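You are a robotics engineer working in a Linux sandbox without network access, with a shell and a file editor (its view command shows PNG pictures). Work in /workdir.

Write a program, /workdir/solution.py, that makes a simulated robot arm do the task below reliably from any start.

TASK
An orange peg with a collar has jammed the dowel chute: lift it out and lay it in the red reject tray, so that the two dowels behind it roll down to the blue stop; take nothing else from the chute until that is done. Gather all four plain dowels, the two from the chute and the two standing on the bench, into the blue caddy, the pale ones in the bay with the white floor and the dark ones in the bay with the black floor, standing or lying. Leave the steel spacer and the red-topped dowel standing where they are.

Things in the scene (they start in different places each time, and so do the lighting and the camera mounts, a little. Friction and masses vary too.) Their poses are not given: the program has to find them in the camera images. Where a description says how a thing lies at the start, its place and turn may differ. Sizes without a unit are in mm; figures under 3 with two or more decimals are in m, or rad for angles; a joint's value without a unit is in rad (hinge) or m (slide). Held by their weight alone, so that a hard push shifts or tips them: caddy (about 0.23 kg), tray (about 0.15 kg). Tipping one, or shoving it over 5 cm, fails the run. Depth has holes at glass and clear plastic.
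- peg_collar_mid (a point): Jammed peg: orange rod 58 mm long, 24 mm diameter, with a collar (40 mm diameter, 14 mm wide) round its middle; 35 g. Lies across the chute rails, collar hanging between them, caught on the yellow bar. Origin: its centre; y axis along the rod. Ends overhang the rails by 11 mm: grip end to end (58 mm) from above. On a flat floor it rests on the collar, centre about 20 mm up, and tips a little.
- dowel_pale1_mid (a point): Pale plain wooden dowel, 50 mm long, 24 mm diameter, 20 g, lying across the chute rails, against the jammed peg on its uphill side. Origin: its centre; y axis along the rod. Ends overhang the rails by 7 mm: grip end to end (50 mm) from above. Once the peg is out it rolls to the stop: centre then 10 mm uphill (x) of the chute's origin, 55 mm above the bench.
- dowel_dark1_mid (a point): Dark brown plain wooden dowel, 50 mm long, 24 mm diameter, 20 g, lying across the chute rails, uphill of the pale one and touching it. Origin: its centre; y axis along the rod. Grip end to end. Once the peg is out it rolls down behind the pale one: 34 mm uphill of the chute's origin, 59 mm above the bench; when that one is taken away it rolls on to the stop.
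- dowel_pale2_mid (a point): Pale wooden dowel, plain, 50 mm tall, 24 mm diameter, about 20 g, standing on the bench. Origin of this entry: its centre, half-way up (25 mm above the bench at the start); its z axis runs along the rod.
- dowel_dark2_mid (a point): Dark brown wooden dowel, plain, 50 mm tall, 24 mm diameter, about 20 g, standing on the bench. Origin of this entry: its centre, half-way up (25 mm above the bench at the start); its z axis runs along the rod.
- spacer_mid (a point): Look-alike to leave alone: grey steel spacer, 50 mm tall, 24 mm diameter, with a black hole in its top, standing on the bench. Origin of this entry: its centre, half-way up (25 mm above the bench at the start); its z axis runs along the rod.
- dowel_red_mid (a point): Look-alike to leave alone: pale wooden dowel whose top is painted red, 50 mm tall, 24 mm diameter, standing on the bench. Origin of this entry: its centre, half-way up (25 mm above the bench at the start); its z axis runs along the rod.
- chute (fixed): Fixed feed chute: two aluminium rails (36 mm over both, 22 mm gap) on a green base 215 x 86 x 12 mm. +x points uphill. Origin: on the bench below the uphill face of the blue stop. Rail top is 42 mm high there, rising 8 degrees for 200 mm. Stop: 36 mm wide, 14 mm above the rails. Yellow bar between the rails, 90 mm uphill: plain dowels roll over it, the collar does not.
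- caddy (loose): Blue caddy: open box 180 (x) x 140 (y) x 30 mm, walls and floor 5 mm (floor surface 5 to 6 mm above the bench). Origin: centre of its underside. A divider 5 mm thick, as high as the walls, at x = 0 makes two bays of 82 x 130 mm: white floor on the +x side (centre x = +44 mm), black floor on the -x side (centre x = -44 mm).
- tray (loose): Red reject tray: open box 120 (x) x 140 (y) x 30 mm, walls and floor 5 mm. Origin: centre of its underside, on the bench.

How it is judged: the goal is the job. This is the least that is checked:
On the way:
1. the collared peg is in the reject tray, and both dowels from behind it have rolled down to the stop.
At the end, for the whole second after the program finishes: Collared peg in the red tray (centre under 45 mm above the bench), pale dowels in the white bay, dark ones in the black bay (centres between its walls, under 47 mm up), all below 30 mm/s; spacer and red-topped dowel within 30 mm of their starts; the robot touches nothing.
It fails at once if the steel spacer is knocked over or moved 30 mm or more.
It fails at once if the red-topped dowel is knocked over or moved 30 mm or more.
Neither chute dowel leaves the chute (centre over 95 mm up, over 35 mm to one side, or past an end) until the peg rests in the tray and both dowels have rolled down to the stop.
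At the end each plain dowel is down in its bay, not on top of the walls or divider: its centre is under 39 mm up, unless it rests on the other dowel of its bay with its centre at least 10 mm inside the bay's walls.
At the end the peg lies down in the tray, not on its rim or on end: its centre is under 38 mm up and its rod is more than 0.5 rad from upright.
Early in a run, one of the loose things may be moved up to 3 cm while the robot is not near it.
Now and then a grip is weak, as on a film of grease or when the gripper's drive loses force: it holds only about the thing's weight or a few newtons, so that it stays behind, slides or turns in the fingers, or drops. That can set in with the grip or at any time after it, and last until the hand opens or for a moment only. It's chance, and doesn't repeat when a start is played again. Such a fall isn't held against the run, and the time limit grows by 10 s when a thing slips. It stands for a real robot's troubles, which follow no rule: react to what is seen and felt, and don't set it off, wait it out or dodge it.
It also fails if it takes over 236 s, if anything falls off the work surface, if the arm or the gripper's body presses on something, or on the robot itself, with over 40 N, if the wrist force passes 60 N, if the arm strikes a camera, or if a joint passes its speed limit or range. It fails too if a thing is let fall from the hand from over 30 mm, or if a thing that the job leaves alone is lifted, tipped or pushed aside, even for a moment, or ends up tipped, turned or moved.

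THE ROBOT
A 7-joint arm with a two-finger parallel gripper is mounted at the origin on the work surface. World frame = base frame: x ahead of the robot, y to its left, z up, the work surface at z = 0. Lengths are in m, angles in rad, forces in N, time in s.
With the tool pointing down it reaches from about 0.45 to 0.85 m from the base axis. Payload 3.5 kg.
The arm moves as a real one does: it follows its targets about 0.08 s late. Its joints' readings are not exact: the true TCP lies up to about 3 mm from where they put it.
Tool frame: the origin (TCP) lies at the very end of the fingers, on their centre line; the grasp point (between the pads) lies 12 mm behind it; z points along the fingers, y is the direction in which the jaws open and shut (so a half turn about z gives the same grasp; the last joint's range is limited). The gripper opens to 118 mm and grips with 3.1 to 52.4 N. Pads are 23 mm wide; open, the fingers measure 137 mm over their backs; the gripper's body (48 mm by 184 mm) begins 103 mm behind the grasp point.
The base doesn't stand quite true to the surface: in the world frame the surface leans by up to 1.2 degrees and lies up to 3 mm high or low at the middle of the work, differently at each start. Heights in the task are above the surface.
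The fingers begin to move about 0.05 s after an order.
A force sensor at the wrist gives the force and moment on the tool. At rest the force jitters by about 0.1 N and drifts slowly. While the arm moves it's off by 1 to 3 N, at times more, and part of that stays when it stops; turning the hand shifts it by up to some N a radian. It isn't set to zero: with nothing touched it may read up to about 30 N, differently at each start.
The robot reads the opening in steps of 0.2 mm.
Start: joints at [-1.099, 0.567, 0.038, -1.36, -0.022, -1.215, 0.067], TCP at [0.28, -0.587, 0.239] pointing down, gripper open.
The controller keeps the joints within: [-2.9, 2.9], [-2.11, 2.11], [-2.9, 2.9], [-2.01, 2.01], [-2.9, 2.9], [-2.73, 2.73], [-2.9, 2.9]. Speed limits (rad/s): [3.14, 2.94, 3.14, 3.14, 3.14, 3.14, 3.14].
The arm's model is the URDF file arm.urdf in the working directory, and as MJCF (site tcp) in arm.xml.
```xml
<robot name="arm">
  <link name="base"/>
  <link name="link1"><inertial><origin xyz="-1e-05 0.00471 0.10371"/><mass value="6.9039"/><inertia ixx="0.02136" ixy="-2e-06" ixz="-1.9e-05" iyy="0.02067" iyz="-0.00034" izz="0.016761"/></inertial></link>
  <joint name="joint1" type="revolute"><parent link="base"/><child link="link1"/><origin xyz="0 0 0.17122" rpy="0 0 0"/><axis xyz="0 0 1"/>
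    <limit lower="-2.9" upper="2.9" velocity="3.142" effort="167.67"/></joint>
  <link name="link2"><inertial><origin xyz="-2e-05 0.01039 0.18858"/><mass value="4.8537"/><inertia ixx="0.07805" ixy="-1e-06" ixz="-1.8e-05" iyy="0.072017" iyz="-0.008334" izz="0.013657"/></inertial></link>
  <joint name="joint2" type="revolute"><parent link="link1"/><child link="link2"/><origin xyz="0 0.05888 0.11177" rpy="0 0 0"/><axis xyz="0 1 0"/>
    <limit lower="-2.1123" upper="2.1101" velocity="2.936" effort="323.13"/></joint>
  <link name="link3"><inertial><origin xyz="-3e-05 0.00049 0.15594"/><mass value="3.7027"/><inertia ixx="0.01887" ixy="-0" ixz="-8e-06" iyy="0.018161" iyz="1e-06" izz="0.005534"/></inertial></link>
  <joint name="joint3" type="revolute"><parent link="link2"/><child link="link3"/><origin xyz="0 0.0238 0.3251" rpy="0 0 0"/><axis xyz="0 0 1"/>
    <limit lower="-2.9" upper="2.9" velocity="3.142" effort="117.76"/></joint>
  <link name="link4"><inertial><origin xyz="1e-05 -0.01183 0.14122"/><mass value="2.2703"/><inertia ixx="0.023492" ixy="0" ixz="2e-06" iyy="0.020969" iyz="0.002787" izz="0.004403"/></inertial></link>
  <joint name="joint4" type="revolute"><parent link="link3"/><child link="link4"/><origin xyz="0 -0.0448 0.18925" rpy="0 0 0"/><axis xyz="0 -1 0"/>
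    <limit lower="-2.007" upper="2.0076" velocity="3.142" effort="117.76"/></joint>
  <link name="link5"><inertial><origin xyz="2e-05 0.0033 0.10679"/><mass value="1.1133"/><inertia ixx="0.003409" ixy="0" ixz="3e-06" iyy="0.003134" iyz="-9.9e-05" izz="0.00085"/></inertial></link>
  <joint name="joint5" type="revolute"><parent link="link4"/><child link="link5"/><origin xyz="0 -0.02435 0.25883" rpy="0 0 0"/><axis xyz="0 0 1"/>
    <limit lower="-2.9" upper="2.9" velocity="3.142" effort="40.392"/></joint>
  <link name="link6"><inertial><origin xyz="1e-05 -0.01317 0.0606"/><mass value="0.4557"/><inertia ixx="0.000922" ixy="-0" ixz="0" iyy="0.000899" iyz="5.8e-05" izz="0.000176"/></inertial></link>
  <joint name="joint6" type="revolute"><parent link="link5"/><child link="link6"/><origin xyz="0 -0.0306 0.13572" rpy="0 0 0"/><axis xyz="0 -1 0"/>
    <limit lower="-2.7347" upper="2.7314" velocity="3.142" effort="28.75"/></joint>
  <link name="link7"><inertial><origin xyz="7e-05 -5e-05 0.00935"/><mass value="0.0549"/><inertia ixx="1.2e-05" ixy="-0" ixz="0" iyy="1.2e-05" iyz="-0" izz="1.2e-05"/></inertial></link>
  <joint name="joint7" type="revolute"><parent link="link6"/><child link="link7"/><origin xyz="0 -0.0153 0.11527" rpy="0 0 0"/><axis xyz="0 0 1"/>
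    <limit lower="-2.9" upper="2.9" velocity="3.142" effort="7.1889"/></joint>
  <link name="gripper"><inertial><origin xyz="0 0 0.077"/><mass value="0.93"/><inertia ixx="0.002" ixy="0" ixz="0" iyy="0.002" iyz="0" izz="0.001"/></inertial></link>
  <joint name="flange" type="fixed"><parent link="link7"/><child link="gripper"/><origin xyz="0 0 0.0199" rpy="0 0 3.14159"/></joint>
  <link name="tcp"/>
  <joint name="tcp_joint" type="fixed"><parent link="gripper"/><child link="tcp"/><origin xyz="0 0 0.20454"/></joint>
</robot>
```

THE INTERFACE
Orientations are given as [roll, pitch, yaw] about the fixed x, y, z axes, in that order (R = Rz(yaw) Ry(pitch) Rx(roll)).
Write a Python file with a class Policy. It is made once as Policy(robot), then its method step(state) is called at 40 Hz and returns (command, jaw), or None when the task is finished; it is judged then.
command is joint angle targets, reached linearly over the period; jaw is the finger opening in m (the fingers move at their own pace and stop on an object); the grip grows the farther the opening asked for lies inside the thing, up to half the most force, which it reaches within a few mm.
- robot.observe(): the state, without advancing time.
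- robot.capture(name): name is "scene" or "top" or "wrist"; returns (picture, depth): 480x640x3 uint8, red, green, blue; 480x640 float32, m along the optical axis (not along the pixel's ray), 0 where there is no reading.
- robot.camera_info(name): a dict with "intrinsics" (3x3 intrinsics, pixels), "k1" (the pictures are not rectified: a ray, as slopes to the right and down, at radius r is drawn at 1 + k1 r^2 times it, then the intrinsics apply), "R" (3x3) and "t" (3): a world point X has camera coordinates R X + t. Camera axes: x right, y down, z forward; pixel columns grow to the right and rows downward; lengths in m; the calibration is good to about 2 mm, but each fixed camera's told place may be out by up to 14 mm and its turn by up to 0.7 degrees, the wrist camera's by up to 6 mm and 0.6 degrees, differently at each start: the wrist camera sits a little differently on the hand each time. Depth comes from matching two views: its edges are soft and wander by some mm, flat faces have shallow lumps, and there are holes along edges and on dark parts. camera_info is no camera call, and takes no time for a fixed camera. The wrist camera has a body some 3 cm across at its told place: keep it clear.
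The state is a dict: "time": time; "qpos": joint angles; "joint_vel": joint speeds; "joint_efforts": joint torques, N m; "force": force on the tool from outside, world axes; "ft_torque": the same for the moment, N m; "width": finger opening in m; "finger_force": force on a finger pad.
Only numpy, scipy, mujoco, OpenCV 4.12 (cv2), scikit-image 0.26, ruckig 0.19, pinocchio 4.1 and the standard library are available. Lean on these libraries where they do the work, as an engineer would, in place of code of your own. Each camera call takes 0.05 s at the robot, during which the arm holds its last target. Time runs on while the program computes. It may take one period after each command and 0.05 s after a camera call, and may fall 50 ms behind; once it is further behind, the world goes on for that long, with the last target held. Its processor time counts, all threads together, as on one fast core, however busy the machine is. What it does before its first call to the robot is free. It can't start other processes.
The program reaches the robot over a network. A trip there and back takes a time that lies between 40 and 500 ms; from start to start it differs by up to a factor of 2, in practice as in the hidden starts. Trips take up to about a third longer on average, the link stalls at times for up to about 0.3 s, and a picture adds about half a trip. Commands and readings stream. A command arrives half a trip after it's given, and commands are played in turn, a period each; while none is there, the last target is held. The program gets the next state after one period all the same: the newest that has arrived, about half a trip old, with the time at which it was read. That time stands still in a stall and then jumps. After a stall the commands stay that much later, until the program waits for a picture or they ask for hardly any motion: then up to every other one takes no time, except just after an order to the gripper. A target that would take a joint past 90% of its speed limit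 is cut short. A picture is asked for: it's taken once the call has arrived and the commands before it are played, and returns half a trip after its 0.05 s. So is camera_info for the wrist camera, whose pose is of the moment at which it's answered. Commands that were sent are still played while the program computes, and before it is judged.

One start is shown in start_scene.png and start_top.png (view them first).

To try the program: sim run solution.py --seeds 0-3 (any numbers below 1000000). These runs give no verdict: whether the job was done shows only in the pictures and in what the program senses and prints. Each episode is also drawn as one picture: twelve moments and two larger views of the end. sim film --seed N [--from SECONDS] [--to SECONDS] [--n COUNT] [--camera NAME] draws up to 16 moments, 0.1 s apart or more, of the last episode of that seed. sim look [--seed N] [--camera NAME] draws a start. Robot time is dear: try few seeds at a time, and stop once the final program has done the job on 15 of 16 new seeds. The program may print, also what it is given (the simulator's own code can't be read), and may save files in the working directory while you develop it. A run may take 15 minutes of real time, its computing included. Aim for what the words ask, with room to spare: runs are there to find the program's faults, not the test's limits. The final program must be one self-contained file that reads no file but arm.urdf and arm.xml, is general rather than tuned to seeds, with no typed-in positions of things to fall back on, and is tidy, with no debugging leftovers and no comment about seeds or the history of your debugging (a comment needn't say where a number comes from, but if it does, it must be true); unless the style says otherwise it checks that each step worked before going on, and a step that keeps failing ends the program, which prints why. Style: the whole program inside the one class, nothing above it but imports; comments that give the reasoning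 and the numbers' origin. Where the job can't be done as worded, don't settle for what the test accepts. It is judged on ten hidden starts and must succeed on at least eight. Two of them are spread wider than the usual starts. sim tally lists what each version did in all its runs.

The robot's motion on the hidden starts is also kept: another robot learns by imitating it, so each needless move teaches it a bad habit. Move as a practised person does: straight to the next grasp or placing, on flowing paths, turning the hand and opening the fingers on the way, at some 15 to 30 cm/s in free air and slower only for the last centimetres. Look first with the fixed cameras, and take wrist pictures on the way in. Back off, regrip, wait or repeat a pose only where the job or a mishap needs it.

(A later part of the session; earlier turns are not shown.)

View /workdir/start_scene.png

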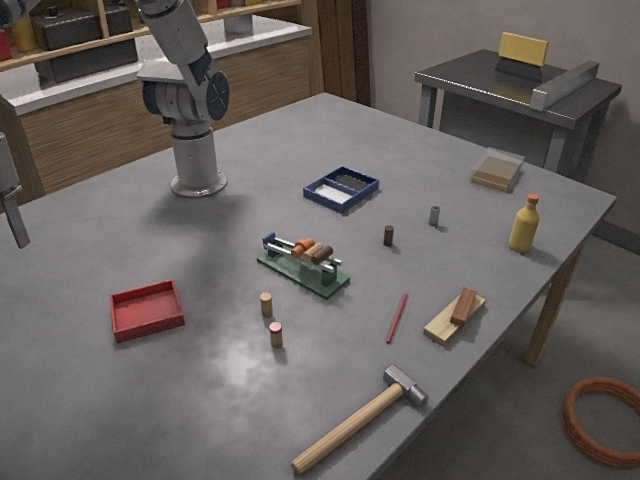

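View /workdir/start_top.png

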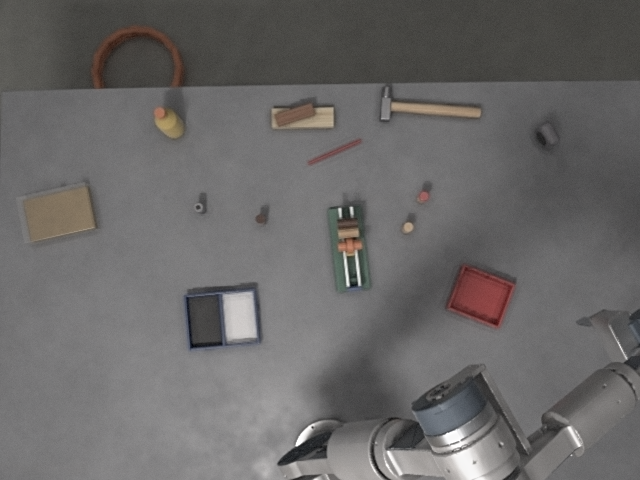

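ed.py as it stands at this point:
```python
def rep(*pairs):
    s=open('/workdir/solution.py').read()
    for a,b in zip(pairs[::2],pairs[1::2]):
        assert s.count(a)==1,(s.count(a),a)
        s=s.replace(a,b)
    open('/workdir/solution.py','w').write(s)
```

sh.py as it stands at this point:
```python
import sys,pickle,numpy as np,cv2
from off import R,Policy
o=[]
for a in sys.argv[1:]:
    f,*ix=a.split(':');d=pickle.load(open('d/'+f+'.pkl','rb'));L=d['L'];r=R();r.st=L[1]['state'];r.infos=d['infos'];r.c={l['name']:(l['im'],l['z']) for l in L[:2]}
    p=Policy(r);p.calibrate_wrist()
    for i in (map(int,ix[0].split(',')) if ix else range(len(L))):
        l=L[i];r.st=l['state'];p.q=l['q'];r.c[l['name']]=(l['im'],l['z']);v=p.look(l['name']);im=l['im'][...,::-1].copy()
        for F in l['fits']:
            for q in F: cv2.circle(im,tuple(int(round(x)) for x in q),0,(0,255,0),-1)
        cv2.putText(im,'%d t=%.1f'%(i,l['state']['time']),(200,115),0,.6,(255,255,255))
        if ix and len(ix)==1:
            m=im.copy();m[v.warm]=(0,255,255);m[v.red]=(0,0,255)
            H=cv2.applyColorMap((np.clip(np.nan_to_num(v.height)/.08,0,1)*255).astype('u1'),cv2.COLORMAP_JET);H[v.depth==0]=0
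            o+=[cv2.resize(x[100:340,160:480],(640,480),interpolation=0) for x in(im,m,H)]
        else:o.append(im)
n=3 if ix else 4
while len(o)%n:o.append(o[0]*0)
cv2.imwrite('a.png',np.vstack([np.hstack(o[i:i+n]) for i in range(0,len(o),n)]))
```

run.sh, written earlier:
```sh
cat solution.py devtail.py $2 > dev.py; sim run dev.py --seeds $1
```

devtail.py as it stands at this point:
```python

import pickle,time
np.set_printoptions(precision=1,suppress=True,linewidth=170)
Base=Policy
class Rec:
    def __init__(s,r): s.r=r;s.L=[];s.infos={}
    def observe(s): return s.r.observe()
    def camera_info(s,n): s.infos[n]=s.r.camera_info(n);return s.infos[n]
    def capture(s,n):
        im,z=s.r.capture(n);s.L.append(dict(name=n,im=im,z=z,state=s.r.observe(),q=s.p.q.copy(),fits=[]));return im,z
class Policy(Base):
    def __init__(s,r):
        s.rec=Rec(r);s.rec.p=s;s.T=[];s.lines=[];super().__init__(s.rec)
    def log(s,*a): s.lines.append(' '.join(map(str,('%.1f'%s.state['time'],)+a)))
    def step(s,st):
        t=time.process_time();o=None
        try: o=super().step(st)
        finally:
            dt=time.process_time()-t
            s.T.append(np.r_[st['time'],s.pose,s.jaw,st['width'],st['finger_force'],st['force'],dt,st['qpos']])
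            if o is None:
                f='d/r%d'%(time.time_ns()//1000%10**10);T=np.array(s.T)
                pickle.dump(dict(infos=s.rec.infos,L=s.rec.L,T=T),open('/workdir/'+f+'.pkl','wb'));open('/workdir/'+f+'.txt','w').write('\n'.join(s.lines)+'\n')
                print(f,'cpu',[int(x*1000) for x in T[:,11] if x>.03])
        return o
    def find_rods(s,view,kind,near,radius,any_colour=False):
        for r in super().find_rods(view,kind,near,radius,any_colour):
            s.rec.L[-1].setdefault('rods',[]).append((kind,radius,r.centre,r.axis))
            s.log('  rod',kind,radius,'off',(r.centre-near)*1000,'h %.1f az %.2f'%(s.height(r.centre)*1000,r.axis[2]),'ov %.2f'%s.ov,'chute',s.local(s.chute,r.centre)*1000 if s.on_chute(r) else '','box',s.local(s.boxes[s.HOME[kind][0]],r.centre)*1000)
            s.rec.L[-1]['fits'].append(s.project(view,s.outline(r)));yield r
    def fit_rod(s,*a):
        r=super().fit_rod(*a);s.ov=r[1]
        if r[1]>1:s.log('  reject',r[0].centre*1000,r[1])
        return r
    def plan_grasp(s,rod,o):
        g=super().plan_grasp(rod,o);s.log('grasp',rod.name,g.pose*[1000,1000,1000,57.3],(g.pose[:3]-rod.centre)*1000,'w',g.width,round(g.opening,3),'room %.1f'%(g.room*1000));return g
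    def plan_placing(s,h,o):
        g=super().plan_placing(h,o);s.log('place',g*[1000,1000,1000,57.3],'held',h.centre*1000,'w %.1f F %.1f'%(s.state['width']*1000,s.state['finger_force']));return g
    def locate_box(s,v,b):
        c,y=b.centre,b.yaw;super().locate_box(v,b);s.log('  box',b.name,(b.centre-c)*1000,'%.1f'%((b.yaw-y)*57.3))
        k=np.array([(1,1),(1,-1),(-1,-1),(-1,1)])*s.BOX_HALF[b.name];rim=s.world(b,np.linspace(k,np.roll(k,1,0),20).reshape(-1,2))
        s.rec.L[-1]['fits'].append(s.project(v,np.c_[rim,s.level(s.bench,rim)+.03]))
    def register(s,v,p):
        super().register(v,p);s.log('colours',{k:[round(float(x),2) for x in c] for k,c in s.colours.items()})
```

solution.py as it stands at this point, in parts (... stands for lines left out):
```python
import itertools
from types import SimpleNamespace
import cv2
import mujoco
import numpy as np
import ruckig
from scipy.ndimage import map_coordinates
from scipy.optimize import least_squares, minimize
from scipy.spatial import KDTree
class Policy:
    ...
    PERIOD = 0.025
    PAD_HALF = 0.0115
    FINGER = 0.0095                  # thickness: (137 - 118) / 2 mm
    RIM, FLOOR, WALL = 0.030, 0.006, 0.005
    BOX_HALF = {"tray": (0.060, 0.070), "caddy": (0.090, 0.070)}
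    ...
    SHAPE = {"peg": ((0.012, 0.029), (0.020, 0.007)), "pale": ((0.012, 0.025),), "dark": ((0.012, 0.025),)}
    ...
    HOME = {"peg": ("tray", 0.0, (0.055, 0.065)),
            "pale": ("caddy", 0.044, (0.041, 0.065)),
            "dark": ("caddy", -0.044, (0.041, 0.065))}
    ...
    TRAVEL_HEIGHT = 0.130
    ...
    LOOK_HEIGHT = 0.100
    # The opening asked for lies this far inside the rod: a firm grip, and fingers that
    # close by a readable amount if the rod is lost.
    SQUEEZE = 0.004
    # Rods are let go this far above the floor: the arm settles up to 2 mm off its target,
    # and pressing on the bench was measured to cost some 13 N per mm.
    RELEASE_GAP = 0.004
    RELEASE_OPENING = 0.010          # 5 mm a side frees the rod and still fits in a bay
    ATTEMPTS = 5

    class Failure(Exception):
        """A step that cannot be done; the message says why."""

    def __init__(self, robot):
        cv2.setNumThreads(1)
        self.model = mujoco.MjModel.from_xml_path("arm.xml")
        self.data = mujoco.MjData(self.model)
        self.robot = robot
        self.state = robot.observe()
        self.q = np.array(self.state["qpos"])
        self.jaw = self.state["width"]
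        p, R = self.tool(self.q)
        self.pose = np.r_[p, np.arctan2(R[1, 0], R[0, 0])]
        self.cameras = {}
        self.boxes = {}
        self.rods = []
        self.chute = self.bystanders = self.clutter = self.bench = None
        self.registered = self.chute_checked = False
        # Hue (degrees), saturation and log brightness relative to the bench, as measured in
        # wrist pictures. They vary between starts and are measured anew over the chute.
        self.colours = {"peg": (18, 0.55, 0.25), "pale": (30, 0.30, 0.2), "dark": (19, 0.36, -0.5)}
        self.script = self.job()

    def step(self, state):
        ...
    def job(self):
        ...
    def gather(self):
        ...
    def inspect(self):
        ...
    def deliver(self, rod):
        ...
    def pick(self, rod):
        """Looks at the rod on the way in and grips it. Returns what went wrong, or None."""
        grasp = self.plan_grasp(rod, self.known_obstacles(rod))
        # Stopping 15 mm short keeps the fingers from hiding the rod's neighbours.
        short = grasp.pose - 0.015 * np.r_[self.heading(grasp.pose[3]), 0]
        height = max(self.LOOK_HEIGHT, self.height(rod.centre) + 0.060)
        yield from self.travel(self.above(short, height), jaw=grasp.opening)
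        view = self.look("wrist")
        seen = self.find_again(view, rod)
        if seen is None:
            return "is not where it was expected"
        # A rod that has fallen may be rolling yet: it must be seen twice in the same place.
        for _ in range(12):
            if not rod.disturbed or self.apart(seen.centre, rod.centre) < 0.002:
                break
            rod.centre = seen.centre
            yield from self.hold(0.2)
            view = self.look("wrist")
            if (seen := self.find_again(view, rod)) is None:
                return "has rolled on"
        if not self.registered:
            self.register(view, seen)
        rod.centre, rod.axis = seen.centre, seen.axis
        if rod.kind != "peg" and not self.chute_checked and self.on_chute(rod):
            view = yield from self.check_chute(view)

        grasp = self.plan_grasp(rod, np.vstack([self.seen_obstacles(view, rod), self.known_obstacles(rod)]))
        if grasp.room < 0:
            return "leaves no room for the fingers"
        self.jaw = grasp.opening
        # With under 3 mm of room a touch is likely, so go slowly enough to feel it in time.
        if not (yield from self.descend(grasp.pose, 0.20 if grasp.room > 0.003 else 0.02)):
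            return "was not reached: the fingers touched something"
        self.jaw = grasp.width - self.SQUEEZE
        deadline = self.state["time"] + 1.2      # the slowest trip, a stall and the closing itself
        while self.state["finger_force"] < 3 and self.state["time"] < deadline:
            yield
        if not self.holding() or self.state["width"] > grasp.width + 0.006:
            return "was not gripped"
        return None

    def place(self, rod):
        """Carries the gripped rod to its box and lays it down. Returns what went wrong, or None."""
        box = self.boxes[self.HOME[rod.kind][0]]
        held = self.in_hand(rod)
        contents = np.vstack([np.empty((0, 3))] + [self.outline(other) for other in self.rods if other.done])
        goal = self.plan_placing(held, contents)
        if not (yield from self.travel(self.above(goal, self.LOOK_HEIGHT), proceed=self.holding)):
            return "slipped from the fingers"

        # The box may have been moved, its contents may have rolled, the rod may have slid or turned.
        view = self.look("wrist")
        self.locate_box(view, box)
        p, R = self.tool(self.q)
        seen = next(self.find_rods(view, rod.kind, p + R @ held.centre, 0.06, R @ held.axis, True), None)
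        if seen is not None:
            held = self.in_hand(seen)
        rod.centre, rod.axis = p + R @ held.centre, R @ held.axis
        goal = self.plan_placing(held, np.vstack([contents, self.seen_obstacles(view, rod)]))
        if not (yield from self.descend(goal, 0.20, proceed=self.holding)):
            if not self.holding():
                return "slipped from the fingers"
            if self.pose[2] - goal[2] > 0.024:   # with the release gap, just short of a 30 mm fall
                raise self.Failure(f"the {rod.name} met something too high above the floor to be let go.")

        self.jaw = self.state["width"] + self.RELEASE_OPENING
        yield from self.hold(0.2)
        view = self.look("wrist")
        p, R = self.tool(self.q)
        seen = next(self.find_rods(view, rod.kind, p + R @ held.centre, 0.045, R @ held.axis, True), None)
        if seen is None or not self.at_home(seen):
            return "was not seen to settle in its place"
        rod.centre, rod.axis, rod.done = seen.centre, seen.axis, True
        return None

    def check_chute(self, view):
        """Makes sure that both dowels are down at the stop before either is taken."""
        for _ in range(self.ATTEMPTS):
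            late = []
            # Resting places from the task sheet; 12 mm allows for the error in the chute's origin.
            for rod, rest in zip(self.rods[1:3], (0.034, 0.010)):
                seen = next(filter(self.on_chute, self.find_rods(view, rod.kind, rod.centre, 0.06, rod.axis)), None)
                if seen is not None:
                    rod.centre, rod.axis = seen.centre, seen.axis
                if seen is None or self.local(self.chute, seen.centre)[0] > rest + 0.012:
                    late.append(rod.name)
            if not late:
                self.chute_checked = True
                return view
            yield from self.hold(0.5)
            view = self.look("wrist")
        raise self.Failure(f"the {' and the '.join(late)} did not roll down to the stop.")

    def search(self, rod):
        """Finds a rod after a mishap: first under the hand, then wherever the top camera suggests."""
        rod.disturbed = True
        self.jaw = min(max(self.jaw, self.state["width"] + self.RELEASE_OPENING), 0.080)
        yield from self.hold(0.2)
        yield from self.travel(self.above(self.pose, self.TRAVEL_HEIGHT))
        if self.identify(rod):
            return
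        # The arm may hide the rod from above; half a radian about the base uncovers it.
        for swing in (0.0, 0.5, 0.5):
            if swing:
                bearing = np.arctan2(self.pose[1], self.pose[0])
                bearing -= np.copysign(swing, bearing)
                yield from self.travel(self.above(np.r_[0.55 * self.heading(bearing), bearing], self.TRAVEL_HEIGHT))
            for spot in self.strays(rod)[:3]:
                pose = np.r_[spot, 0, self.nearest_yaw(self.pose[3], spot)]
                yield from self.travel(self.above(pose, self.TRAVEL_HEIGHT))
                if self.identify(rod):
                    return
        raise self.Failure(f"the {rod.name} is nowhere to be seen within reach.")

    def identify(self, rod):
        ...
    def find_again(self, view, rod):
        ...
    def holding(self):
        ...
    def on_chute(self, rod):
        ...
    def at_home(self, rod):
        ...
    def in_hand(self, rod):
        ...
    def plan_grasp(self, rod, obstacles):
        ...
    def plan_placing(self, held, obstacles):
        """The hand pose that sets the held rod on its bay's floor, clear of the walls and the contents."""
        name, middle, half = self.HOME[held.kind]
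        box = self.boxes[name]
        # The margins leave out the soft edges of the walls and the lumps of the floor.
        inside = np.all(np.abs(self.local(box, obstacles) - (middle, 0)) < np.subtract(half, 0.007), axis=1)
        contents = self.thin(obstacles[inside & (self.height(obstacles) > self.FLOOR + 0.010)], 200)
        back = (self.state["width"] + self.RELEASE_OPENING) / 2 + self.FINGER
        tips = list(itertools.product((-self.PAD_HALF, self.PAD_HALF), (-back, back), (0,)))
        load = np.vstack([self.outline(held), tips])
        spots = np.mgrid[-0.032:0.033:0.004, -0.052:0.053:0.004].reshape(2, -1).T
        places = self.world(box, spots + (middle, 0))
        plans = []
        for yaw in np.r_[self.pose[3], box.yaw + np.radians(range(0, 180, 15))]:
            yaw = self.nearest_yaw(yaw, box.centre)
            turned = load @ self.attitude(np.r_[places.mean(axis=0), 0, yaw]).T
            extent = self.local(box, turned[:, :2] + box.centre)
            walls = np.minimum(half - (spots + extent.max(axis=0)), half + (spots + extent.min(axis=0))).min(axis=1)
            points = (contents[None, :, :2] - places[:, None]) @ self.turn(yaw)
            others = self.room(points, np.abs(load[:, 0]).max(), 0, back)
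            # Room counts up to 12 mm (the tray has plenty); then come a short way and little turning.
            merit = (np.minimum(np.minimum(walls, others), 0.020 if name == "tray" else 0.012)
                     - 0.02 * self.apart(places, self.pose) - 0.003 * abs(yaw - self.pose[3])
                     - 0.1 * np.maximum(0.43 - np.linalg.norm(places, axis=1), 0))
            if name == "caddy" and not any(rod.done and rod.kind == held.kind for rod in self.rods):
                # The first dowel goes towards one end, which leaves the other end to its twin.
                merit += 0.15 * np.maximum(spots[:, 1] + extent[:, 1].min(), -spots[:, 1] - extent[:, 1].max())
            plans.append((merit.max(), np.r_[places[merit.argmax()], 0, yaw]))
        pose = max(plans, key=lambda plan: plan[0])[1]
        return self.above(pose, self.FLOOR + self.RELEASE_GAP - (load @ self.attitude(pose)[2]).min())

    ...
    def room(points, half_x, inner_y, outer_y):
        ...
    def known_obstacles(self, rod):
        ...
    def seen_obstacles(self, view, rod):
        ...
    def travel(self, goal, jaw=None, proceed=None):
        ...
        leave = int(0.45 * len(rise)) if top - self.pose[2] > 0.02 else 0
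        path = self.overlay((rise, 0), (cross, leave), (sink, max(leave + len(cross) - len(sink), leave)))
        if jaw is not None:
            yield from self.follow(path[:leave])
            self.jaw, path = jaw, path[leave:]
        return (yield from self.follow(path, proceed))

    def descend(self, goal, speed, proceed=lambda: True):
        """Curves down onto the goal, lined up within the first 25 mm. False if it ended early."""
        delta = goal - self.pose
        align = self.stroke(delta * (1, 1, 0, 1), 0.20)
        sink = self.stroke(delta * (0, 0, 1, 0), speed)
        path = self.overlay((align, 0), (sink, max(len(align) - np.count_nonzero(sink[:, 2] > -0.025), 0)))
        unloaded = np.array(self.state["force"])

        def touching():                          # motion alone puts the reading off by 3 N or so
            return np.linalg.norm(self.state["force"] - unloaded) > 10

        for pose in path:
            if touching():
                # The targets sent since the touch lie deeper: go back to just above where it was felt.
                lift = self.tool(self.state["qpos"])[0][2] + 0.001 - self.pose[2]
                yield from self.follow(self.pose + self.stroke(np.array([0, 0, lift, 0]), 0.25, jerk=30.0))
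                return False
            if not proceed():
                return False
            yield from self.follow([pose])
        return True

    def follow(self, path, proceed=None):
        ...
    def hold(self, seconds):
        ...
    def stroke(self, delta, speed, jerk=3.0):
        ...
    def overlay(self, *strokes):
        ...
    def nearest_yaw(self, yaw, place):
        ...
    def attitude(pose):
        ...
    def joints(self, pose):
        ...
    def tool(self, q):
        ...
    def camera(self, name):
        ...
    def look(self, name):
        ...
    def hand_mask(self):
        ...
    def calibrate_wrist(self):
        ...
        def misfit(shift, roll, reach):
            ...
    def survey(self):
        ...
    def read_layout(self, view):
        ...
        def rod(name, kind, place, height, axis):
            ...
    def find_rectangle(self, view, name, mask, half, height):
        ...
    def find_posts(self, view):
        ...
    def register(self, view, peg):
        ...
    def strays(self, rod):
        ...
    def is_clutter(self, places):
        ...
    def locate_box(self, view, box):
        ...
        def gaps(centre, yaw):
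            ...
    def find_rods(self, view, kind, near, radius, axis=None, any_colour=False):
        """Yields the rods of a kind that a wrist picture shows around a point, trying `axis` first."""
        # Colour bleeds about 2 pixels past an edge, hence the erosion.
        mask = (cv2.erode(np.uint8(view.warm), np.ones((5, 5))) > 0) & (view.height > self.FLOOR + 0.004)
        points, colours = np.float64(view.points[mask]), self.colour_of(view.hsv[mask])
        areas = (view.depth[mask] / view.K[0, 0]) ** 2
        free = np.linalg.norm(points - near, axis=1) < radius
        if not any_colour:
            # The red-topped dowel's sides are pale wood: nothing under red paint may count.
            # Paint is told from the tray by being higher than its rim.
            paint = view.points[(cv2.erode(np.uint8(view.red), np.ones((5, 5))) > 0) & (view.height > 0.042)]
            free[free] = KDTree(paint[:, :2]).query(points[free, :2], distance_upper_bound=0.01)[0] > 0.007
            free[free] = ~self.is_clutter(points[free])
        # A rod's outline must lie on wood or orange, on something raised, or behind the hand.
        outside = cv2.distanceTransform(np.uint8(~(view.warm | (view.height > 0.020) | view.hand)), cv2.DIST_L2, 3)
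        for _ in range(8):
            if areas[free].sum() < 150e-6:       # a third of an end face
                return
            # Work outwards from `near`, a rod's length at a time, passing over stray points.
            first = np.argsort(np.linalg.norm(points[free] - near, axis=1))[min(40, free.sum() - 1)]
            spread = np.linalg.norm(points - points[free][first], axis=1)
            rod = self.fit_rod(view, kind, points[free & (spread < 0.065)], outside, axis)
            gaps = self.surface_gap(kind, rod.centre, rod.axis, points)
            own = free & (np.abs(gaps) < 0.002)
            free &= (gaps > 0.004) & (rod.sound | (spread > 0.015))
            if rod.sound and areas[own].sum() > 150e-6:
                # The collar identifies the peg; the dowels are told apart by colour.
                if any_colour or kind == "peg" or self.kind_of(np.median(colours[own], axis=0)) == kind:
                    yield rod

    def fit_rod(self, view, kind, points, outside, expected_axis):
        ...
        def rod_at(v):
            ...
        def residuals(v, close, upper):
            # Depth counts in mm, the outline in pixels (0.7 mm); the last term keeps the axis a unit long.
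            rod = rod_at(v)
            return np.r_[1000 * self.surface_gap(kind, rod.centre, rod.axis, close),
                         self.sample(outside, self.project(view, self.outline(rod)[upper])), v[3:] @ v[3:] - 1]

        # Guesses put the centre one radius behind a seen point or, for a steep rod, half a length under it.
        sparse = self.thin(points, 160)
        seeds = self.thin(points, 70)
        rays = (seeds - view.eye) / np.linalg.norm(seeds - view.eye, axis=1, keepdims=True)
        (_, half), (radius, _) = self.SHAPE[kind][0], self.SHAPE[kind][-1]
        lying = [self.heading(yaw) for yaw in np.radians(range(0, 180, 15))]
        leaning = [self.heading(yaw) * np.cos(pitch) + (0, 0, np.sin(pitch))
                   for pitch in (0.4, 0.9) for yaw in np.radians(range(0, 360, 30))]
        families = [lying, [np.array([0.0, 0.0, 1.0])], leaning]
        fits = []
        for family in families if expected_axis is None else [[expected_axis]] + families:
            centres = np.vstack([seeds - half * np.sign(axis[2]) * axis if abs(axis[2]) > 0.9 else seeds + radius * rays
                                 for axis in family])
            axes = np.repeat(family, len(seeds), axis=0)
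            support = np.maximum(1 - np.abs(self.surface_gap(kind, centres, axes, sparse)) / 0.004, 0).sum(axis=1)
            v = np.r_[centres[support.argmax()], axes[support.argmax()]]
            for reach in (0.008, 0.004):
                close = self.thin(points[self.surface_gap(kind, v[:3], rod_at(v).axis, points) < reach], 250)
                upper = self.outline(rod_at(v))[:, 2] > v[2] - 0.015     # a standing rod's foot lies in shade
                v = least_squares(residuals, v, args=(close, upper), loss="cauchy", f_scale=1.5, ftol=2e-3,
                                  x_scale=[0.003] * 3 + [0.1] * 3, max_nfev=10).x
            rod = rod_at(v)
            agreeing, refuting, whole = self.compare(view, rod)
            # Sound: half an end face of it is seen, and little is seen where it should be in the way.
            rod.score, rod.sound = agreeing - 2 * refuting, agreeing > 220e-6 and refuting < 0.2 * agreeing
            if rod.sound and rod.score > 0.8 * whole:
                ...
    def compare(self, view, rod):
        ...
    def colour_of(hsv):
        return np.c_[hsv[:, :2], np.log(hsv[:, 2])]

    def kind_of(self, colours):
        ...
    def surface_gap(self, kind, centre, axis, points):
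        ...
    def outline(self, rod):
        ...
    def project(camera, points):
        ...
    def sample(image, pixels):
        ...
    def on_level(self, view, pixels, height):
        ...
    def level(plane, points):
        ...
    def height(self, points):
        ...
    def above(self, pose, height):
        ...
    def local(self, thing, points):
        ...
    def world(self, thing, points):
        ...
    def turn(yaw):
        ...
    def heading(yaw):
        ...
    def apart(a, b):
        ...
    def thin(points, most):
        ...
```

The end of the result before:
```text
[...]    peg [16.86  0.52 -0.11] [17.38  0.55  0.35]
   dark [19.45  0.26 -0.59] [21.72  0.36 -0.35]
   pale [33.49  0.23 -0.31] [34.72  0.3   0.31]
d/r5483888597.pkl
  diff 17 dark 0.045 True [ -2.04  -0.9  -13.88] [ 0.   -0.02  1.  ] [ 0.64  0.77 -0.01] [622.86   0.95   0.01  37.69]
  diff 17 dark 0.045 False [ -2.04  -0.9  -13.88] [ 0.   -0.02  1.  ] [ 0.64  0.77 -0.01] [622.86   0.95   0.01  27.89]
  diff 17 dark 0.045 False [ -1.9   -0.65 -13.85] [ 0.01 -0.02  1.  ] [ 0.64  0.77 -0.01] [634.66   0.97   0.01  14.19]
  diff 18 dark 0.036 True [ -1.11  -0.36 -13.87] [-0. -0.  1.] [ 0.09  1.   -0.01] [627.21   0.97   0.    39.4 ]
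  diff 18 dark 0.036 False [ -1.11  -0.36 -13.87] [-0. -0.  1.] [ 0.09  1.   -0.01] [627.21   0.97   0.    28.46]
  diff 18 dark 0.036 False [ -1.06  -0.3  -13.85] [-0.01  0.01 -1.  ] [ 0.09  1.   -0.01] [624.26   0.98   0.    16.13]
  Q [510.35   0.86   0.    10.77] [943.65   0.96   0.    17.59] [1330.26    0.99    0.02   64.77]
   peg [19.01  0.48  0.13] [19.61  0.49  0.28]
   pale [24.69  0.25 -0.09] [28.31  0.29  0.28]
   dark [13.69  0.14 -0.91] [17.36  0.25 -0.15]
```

```bash
cd /workdir; python3 - <<'E'
from ed import rep
rep('''                # The collar identifies the peg; the dowels are told apart by colour.
                if any_colour or kind == "peg" or self''','''                if any_colour or self''',
'''        return np.c_[hsv[:, :2], np.log(hsv[:, 2])]''','''        """Hue, saturation and log brightness. Below 0.33, saturation tells of sheen and not of the kind."""
        return np.c_[hsv[:, 0], np.maximum(hsv[:, 1], 0.33), np.log(hsv[:, 2])]''',
'{"peg": (18, 0.55, 0.25), "pale": (30, 0.30, 0.2), "dark": (19, 0.36, -0.5)}','{"peg": (18, 0.48, 0.15), "pale": (31, 0.33, 0.2), "dark": (19, 0.33, -0.6)}',
'''            rod.score, rod.sound = agreeing - 2 * refuting, agreeing > 220e-6 and refuting < 0.2 * agreeing
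''','''            rod.sound = agreeing > max(220e-6, 0.35 * whole) and refuting < 0.15 * agreeing
            rod.score = agreeing - 2 * refuting
''','# Sound: half an end face of it is seen, and little is seen where it should be in the way.',
'# True fits in full view were measured at over 80% agreeing and under 8% refuting;\n            # the limits leave room for a rod that is partly hidden.',
'''        if seen is not None:
            held = self.in_hand(seen)
''','''        sure = seen is not None and abs((seen.centre - p) @ R[:, 1]) < 0.008     # it must be between the pads
        if sure:
            held = self.in_hand(seen)
''','''        goal = self.plan_placing(held, contents)
''','''        goal = self.plan_placing(held, contents)
        lowest = self.height(goal[:3])           # a rod can slide down in the fingers, never up
''',
'''        if not (yield from self.descend(goal, 0.20, proceed=self.holding)):
''','''        goal = self.above(goal, max(self.height(goal[:3]), lowest))
        if not (yield from self.descend(goal, careful=not sure, proceed=self.holding)):
''',
'''        # With under 3 mm of room a touch is likely, so go slowly enough to feel it in time.
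        if not (yield from self.descend(grasp.pose, 0.20 if grasp.room > 0.003 else 0.02)):
''','''        if not (yield from self.descend(grasp.pose, careful=grasp.room < 0.0025)):
''',
'def descend(self, goal, speed, proceed','def descend(self, goal, careful, proceed',
'''        sink = self.stroke(delta * (0, 0, 1, 0), speed)
''','''        # A touch is felt a network trip late, so where one is likely the hand has to creep.
        sink = self.stroke(delta * (0, 0, 1, 0), 0.015 if careful else 0.20)
''',
'''> grasp.width + 0.006:
''','''> grasp.width + 0.006:
            self.jaw = grasp.opening
            yield from self.hold(0.3)
''',
'''        self.jaw = min(max(self.jaw, self.state["width"] + self.RELEASE_OPENING), 0.080)
        yield from self.hold(0.2)
''','',
'''            for spot in self.strays(rod)[:3]:
''','''            # In its own bay, next to its twin, the top camera would not tell it apart.
            name, middle, _ = self.HOME[rod.kind]
            bay = [self.world(self.boxes[name], np.array([middle, 0]))] if swing else []
            for spot in self.strays(rod)[:3] + bay:
''',
'''            merit = (np.minimum(np.minimum(walls, others), 0.020 if name == "tray" else 0.012)
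''','''            room = np.minimum(walls, others)
            merit = (np.minimum(room, 0.020 if name == "tray" else 0.012) + 3 * np.minimum(room - 0.007, 0)
''','''            # Room counts up to 12 mm (the tray has plenty); then come a short way and little turning.
''','''            # Room counts up to 12 mm (more in the tray, which has plenty), and the first 7 mm
            # count most; then come a short way, little turning and not having to lean.
''','ATTEMPTS = 5','ATTEMPTS = 6')
s=open('devtail.py').read()
s=s.replace("radius,any_colour=False)","radius,*a)").replace("radius,any_colour)","radius,*a)").replace("'ov %.2f'%s.ov","'Q',np.array(s.compare(view,r))*1e6")
s=s.replace(";s.ov=r[1]","").replace("if r[1]>1:s.log('  reject',r[0].centre*1000,r[1])","if not r.sound:s.log('  reject',r.centre*1000,np.array(s.compare(a[0],r))*1e6)")
s=s.replace("print(f,'cpu',[int(x*1000) for x in T[:,11] if x>.03])","print(f,'pics',len(s.rec.L),'cpu max %.2f'%T[:,11].max())")
open('devtail.py','w').write(s)
E
mv d/r*.txt old; sh run.sh 1,7-13 | grep -v drawn; grep reject d/r*.txt
```

```text
seed 1: ran (55.34 s, 0.58 s of it while the program computed)
  peaks (forces smoothed over 0.04 s; joint_speed as a share of its limit): {'wrist_N': 5.72, 'joint_speed': 0.42}
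  printed:
    Done: the peg is in the tray and the four dowels are in their bays.
    d/r6045014745 pics 18 cpu max 0.13
seed 7: ran (51.59 s, 0.48 s of it while the program computed)
  peaks (forces smoothed over 0.04 s; joint_speed as a share of its limit): {'wrist_N': 3.96, 'joint_speed': 0.38}
  printed:
    Done: the peg is in the tray and the four dowels are in their bays.
    d/r6043169692 pics 18 cpu max 0.13
seed 8: ran (56.59 s, 1.23 s of it while the program computed)
  peaks (forces smoothed over 0.04 s; joint_speed as a share of its limit): {'wrist_N': 4.59, 'joint_speed': 0.43}
  printed:
    The peg slipped from the fingers.
    Done: the peg is in the tray and the four dowels are in their bays.
    d/r6055867696 pics 23 cpu max 0.19
seed 9: ran (48.16 s, 0.53 s of it while the program computed)
  peaks (forces smoothed over 0.04 s; joint_speed as a share of its limit): {'wrist_N': 4.41, 'joint_speed': 0.35}
  printed:
    Done: the peg is in the tray and the four dowels are in their bays.
    d/r6046814630 pics 18 cpu max 0.15
seed 10: ran (52.46 s, 0.73 s of it while the program computed)
  peaks (forces smoothed over 0.04 s; joint_speed as a share of its limit): {'wrist_N': 4.19, 'joint_speed': 0.56}
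  printed:
    The peg slipped from the fingers.
    Done: the peg is in the tray and the four dowels are in their bays.
    d/r6086136276 pics 21 cpu max 0.15
seed 11: ran (49.44 s, 0.39 s of it while the program computed)
  peaks (forces smoothed over 0.04 s; joint_speed as a share of its limit): {'wrist_N': 5.82, 'joint_speed': 0.42}
  printed:
    Done: the peg is in the tray and the four dowels are in their bays.
    d/r6084456869 pics 18 cpu max 0.18
seed 12: ran (48.93 s, 1.23 s of it while the program computed)
  peaks (forces smoothed over 0.04 s; joint_speed as a share of its limit): {'wrist_N': 4.51, 'joint_speed': 0.35}
  printed:
    Done: the peg is in the tray and the four dowels are in their bays.
    d/r6082010113 pics 20 cpu max 0.28
seed 13: ran (57.57 s, 0.32 s of it while the program computed)
  peaks (forces smoothed over 0.04 s; joint_speed as a share of its limit): {'wrist_N': 6.46, 'joint_speed': 0.38}
  printed:
    The pale chute dowel slipped from the fingers.
    Done: the peg is in the tray and the four dowels are in their bays.
    d/r6098155010 pics 20 cpu max 0.14
8 run
d/r6045014745.txt:17.4   reject [ 374.9 -377.   111.5] [473.8 102.7 661.2]
d/r6046814630.txt:4.3   reject [684.4 -62.   58.3] [ 584.    90.5 1069.8]
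d/r6055867696.txt:5.0   reject [652.5  87.   58.8] [ 559.6  170.  1101.1]
d/r6086136276.txt:10.2   reject [685.6 -49.8  58.8] [ 518.9  182.  1120.2]
```

```bash
cd /workdir; head -22 d/r6055867696.txt; head -16 d/r6086136276.txt; head -5 d/r6046814630.txt; sed -n 10,19p d/r6045014745.txt; tail -14 d/r6082010113.txt; python3 sh.py r6045014745:6 r6046814630:2 r6055867696:3
```

View /workdir/a.png

```text
1.1 grasp peg [594.4  78.1  64.7   3.8] [ 0.  0. -7.] w 0.058 0.078 room 45.7
5.0   reject [652.5  87.   58.8] [ 559.6  170.  1101.1]
5.0   rod peg 0.075 off [-1.4  9.4 -3.2] h 67.9 az -0.01 Q [1246.9    1.  1332. ] chute [102.3   9.5] box [ -94.2 -526.4]
5.0 colours {'peg': [19.66, 0.52, 0.22], 'pale': [27.37, 0.33, 0.12], 'dark': [17.14, 0.4, -0.65]}
5.0 grasp peg [593.   87.5  61.4   5.4] [ 0.  0. -7.] w 0.058 0.078 room 14.0
6.8 place [ 351.8 -380.3   29.     5.4] held [-0.1  0.  -7.5] w 58.1 F 8.3
8.6   rod peg 0.25 off [32.5 67.7 37.4] h 68.1 az 0.01 Q [1371.6    0.  1455.5] chute [101.3   1.3] box [ -96.2 -518.4]
8.6 grasp peg [591.3  88.6  61.3   5.3] [ 0.  0. -7.] w 0.058 0.078 room 43.3
10.0   rod peg 0.075 off [ 1.  -2.2  0.7] h 68.1 az -0.01 Q [1277.9    0.5 1349.7] chute [102.2  -1.1] box [ -97.8 -516.5]
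10.7   rod peg 0.075 off [-1.   0.5  0. ] h 68.1 az 0.01 Q [1268.7    0.  1348.3] chute [101.2  -0.5] box [ -96.7 -516.7]
10.7 grasp peg [591.3  86.8  62.    4.1] [ 0.  0. -7.] w 0.058 0.078 room 14.9
12.4 place [ 355.7 -381.4   29.2    4.1] held [-0.1 -0.  -7.5] w 57.9 F 26.2
15.8   box tray [15.1  1.1] 0.3
15.8   rod peg 0.06 off [0.6 1.1 1.3] h 113.3 az -0.00 Q [1306.8    0.6 1333.1] chute  box [6.  4.2]
15.8 place [ 355.4 -375.7   24.3    4.1] held [ 0.2 -0.  -7.9] w 57.9 F 26.2
17.5   rod peg 0.045 off [-0.5 -0.6 -4.7] h 24.8 az -0.01 Q [1320.3    0.  1340.5] chute  box [8.2 0.6]
17.5 grasp dark bench dowel [ 617.8 -279.2   22.2    4.1] [ 0.  0. -4.] w 0.024 0.044 room 32.7
20.0   rod dark 0.075 off [-4.4 -1.2  1. ] h 24.9 az 1.00 Q [530.6   2.1 575.1] chute  box [ 583.9 -181.8]
20.0 grasp dark bench dowel [ 613.4 -280.3   23.2    4.1] [ 0.  0. -4.] w 0.024 0.044 room 37.2
21.5 place [341.  327.3  31.9  43.6] held [-0.3  0.  -4.3] w 23.5 F 26.2
25.4   box caddy [-4.2 -2.3] 0.2
25.4   rod dark 0.06 off [-0.6 -2.5 -0. ] h 103.7 az 1.00 Q [657.9   0.  673.6] chute  box [-41.2  42.2]
1.2 grasp peg [625.7 -34.8  54.6  -6.3] [ 0.  0. -7.] w 0.058 0.078 room 45.7
4.5   rod peg 0.075 off [ 2.4 -5.1  7.7] h 68.1 az 0.02 Q [1291.6    0.  1346.2] chute [106.   -4.8] box [-282.3  198.5]
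4.5 colours {'peg': [18.0, 0.5, 0.21], 'pale': [31.65, 0.33, 0.18], 'dark': [17.42, 0.33, -0.65]}
4.5 grasp peg [628.1 -39.9  62.3  -6.1] [ 0.  0. -7.] w 0.058 0.078 room 14.3
6.2 place [404.7 202.8  30.3  -6.1] held [-0.3 -0.  -6.8] w 57.9 F 26.2
8.1   rod peg 0.25 off [ 61.3 -71.8  36.5] h 68.5 az -0.01 Q [1441.6    0.5 1495.6] chute [99.9 -2. ] box [-275.9  196.3]
8.1 grasp peg [624.8 -41.6  61.2  -5.3] [ 0.  0. -7.] w 0.058 0.078 room 41.9
9.5   rod peg 0.075 off [1.9 1.9 1.3] h 68.4 az -0.01 Q [1286.2    0.  1338.8] chute [101.6   0.1] box [-277.5  194. ]
10.2   reject [685.6 -49.8  58.8] [ 518.9  182.  1120.2]
10.2   rod peg 0.075 off [-0.6 -0.3 -0.6] h 68.2 az -0.01 Q [1255.6    0.6 1331.5] chute [101.1  -0.3] box [-277.   194.5]
10.2 grasp peg [626.2 -40.   61.9  -6.6] [ 0.  0. -7.] w 0.058 0.078 room 12.5
11.9 place [404.7 202.8  30.1  -6.6] held [-0.2 -0.  -7.4] w 57.9 F 26.2
14.5   box tray [-7.5  0.8] -0.1
14.5   rod peg 0.06 off [ 0.9 -0.2  2. ] h 112.4 az 0.02 Q [1312.     2.  1343.7] chute  box [-20.2  -0.6]
14.5 place [397.2 203.6  26.3  -6.6] held [ 0.1  0.  -8.4] w 57.9 F 26.2
16.2   rod peg 0.045 off [ 0.1 -0.6 -5.5] h 24.9 az 0.02 Q [1319.7    0.  1341. ] chute  box [-12.2   0.6]
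1.0 grasp peg [640.6 -55.4  56.3   4.6] [ 0.  0. -7.] w 0.058 0.078 room 45.7
4.3   reject [684.4 -62.   58.3] [ 584.    90.5 1069.8]
4.3   rod peg 0.075 off [-11.9  -4.6   5.4] h 68.1 az -0.01 Q [1287.9    1.1 1354.5] chute [90.7 -3.6] box [  -8.4 -251.4]
4.3 colours {'peg': [18.7, 0.48, -0.0], 'pale': [27.8, 0.33, -0.03], 'dark': [18.21, 0.33, -0.52]}
4.3 grasp peg [628.7 -59.9  61.7   3.8] [ 0.  0. -7.] w 0.058 0.078 room 14.4
10.1 grasp dark bench dowel [530.7 265.4  24.    7.8] [ 0.  0. -4.] w 0.024 0.044 room 73.2
12.0   rod dark 0.075 off [ 0.4 12.2 -2.4] h 24.8 az 1.00 Q [537.8   1.1 563.2] chute  box [-262.5  675.2]
12.0 grasp dark bench dowel [531.1 277.6  21.6   7.8] [ 0.  0. -4.] w 0.024 0.044 room 74.0
13.6 place [ 373.2 -375.3   36.3   57.4] held [-0.   0.  -4.5] w 23.5 F 26.3
17.4   box caddy [-0.4  0.8] -0.7
17.4   reject [ 374.9 -377.   111.5] [473.8 102.7 661.2]
17.4 place [ 373.5 -374.4   34.    57.4] held [-0.   0.  -4.5] w 23.5 F 26.2
23.0   rod dark 0.045 off [-0.3 -4.2 -4.3] h 30.0 az 1.00 Q [682.5   0.  694.4] chute  box [-42.   36.3]
23.0 grasp dark chute dowel [502.6  23.4  53.5   7.8] [ 5.9  0.8 -7. ] w 0.05 0.07 room 6.5
25.8   rod dark 0.075 off [ 0.3  2.3 -1.6] h 58.7 az 0.01 Q [ 978.3    0.  1010.2] chute [34.6  2.2] box [-159.7  441.5]
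42.7 place [ 506.6 -211.6   32.8   10.5] held [-1.6 -0.  -4.7] w 23.5 F 26.2
44.3   rod dark 0.045 off [ 0.6 -0.8 -3.7] h 30.1 az 1.00 Q [665.6   0.  677.1] chute  box [-50.5  24.2]
45.5   rod pale 0.16 off [-28.6 -27.1 -26.5] h 3.7 az 0.97 Q [382.7  19.4 637.9] chute  box [39.4  1.5]
45.5   rod pale 0.16 off [-60.4  -3.3  -0. ] h 30.4 az 1.00 Q [885.7   0.  923.3] chute  box [ 47.6 -37.4]
45.5   rod dark 0.16 off [53.5 16.   0.5] h 30.1 az 1.00 Q [546.8   0.  587.2] chute  box [-50.8  23.3]
45.5   rod dark 0.16 off [ 15.9  36.4 -13.2] h 16.8 az 0.00 Q [508.7   0.7 969.6] chute  box [-36.  -16.9]
46.3   rod pale 0.16 off [-23.1 -39.  -13.8] h 16.2 az 0.03 Q [401.7   0.  991.7] chute  box [43.1 14.1]
46.3   rod pale 0.16 off [-60.9  -4.   -0.1] h 30.3 az 1.00 Q [874.4   1.3 922.9] chute  box [ 48.4 -37.2]
46.3   rod dark 0.16 off [52.8 15.   0.4] h 30.1 az 1.00 Q [574.4   0.  600.1] chute  box [-49.6  23.5]
46.3   rod dark 0.16 off [ 15.4  35.  -13.2] h 16.8 az -0.01 Q [499.1   0.  974.4] chute  box [-34.7 -16.1]
47.2   rod pale 0.16 off [-60.7  -4.3  -0. ] h 30.4 az 1.00 Q [902.4   0.  935.8] chute  box [ 48.4 -36.8]
47.2   rod pale 0.16 off [-23.3 -39.6 -13.4] h 16.7 az -0.01 Q [382.    0.  987.4] chute  box [43.6 14.4]
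47.2   rod dark 0.16 off [52.6 15.3  0.4] h 30.0 az 1.00 Q [572.9   0.  602.6] chute  box [-49.7  23.2]
47.2   rod dark 0.16 off [ 15.6  34.8 -13.3] h 16.7 az 0.00 Q [478.3   0.  938.1] chute  box [-34.7 -15.8]
```

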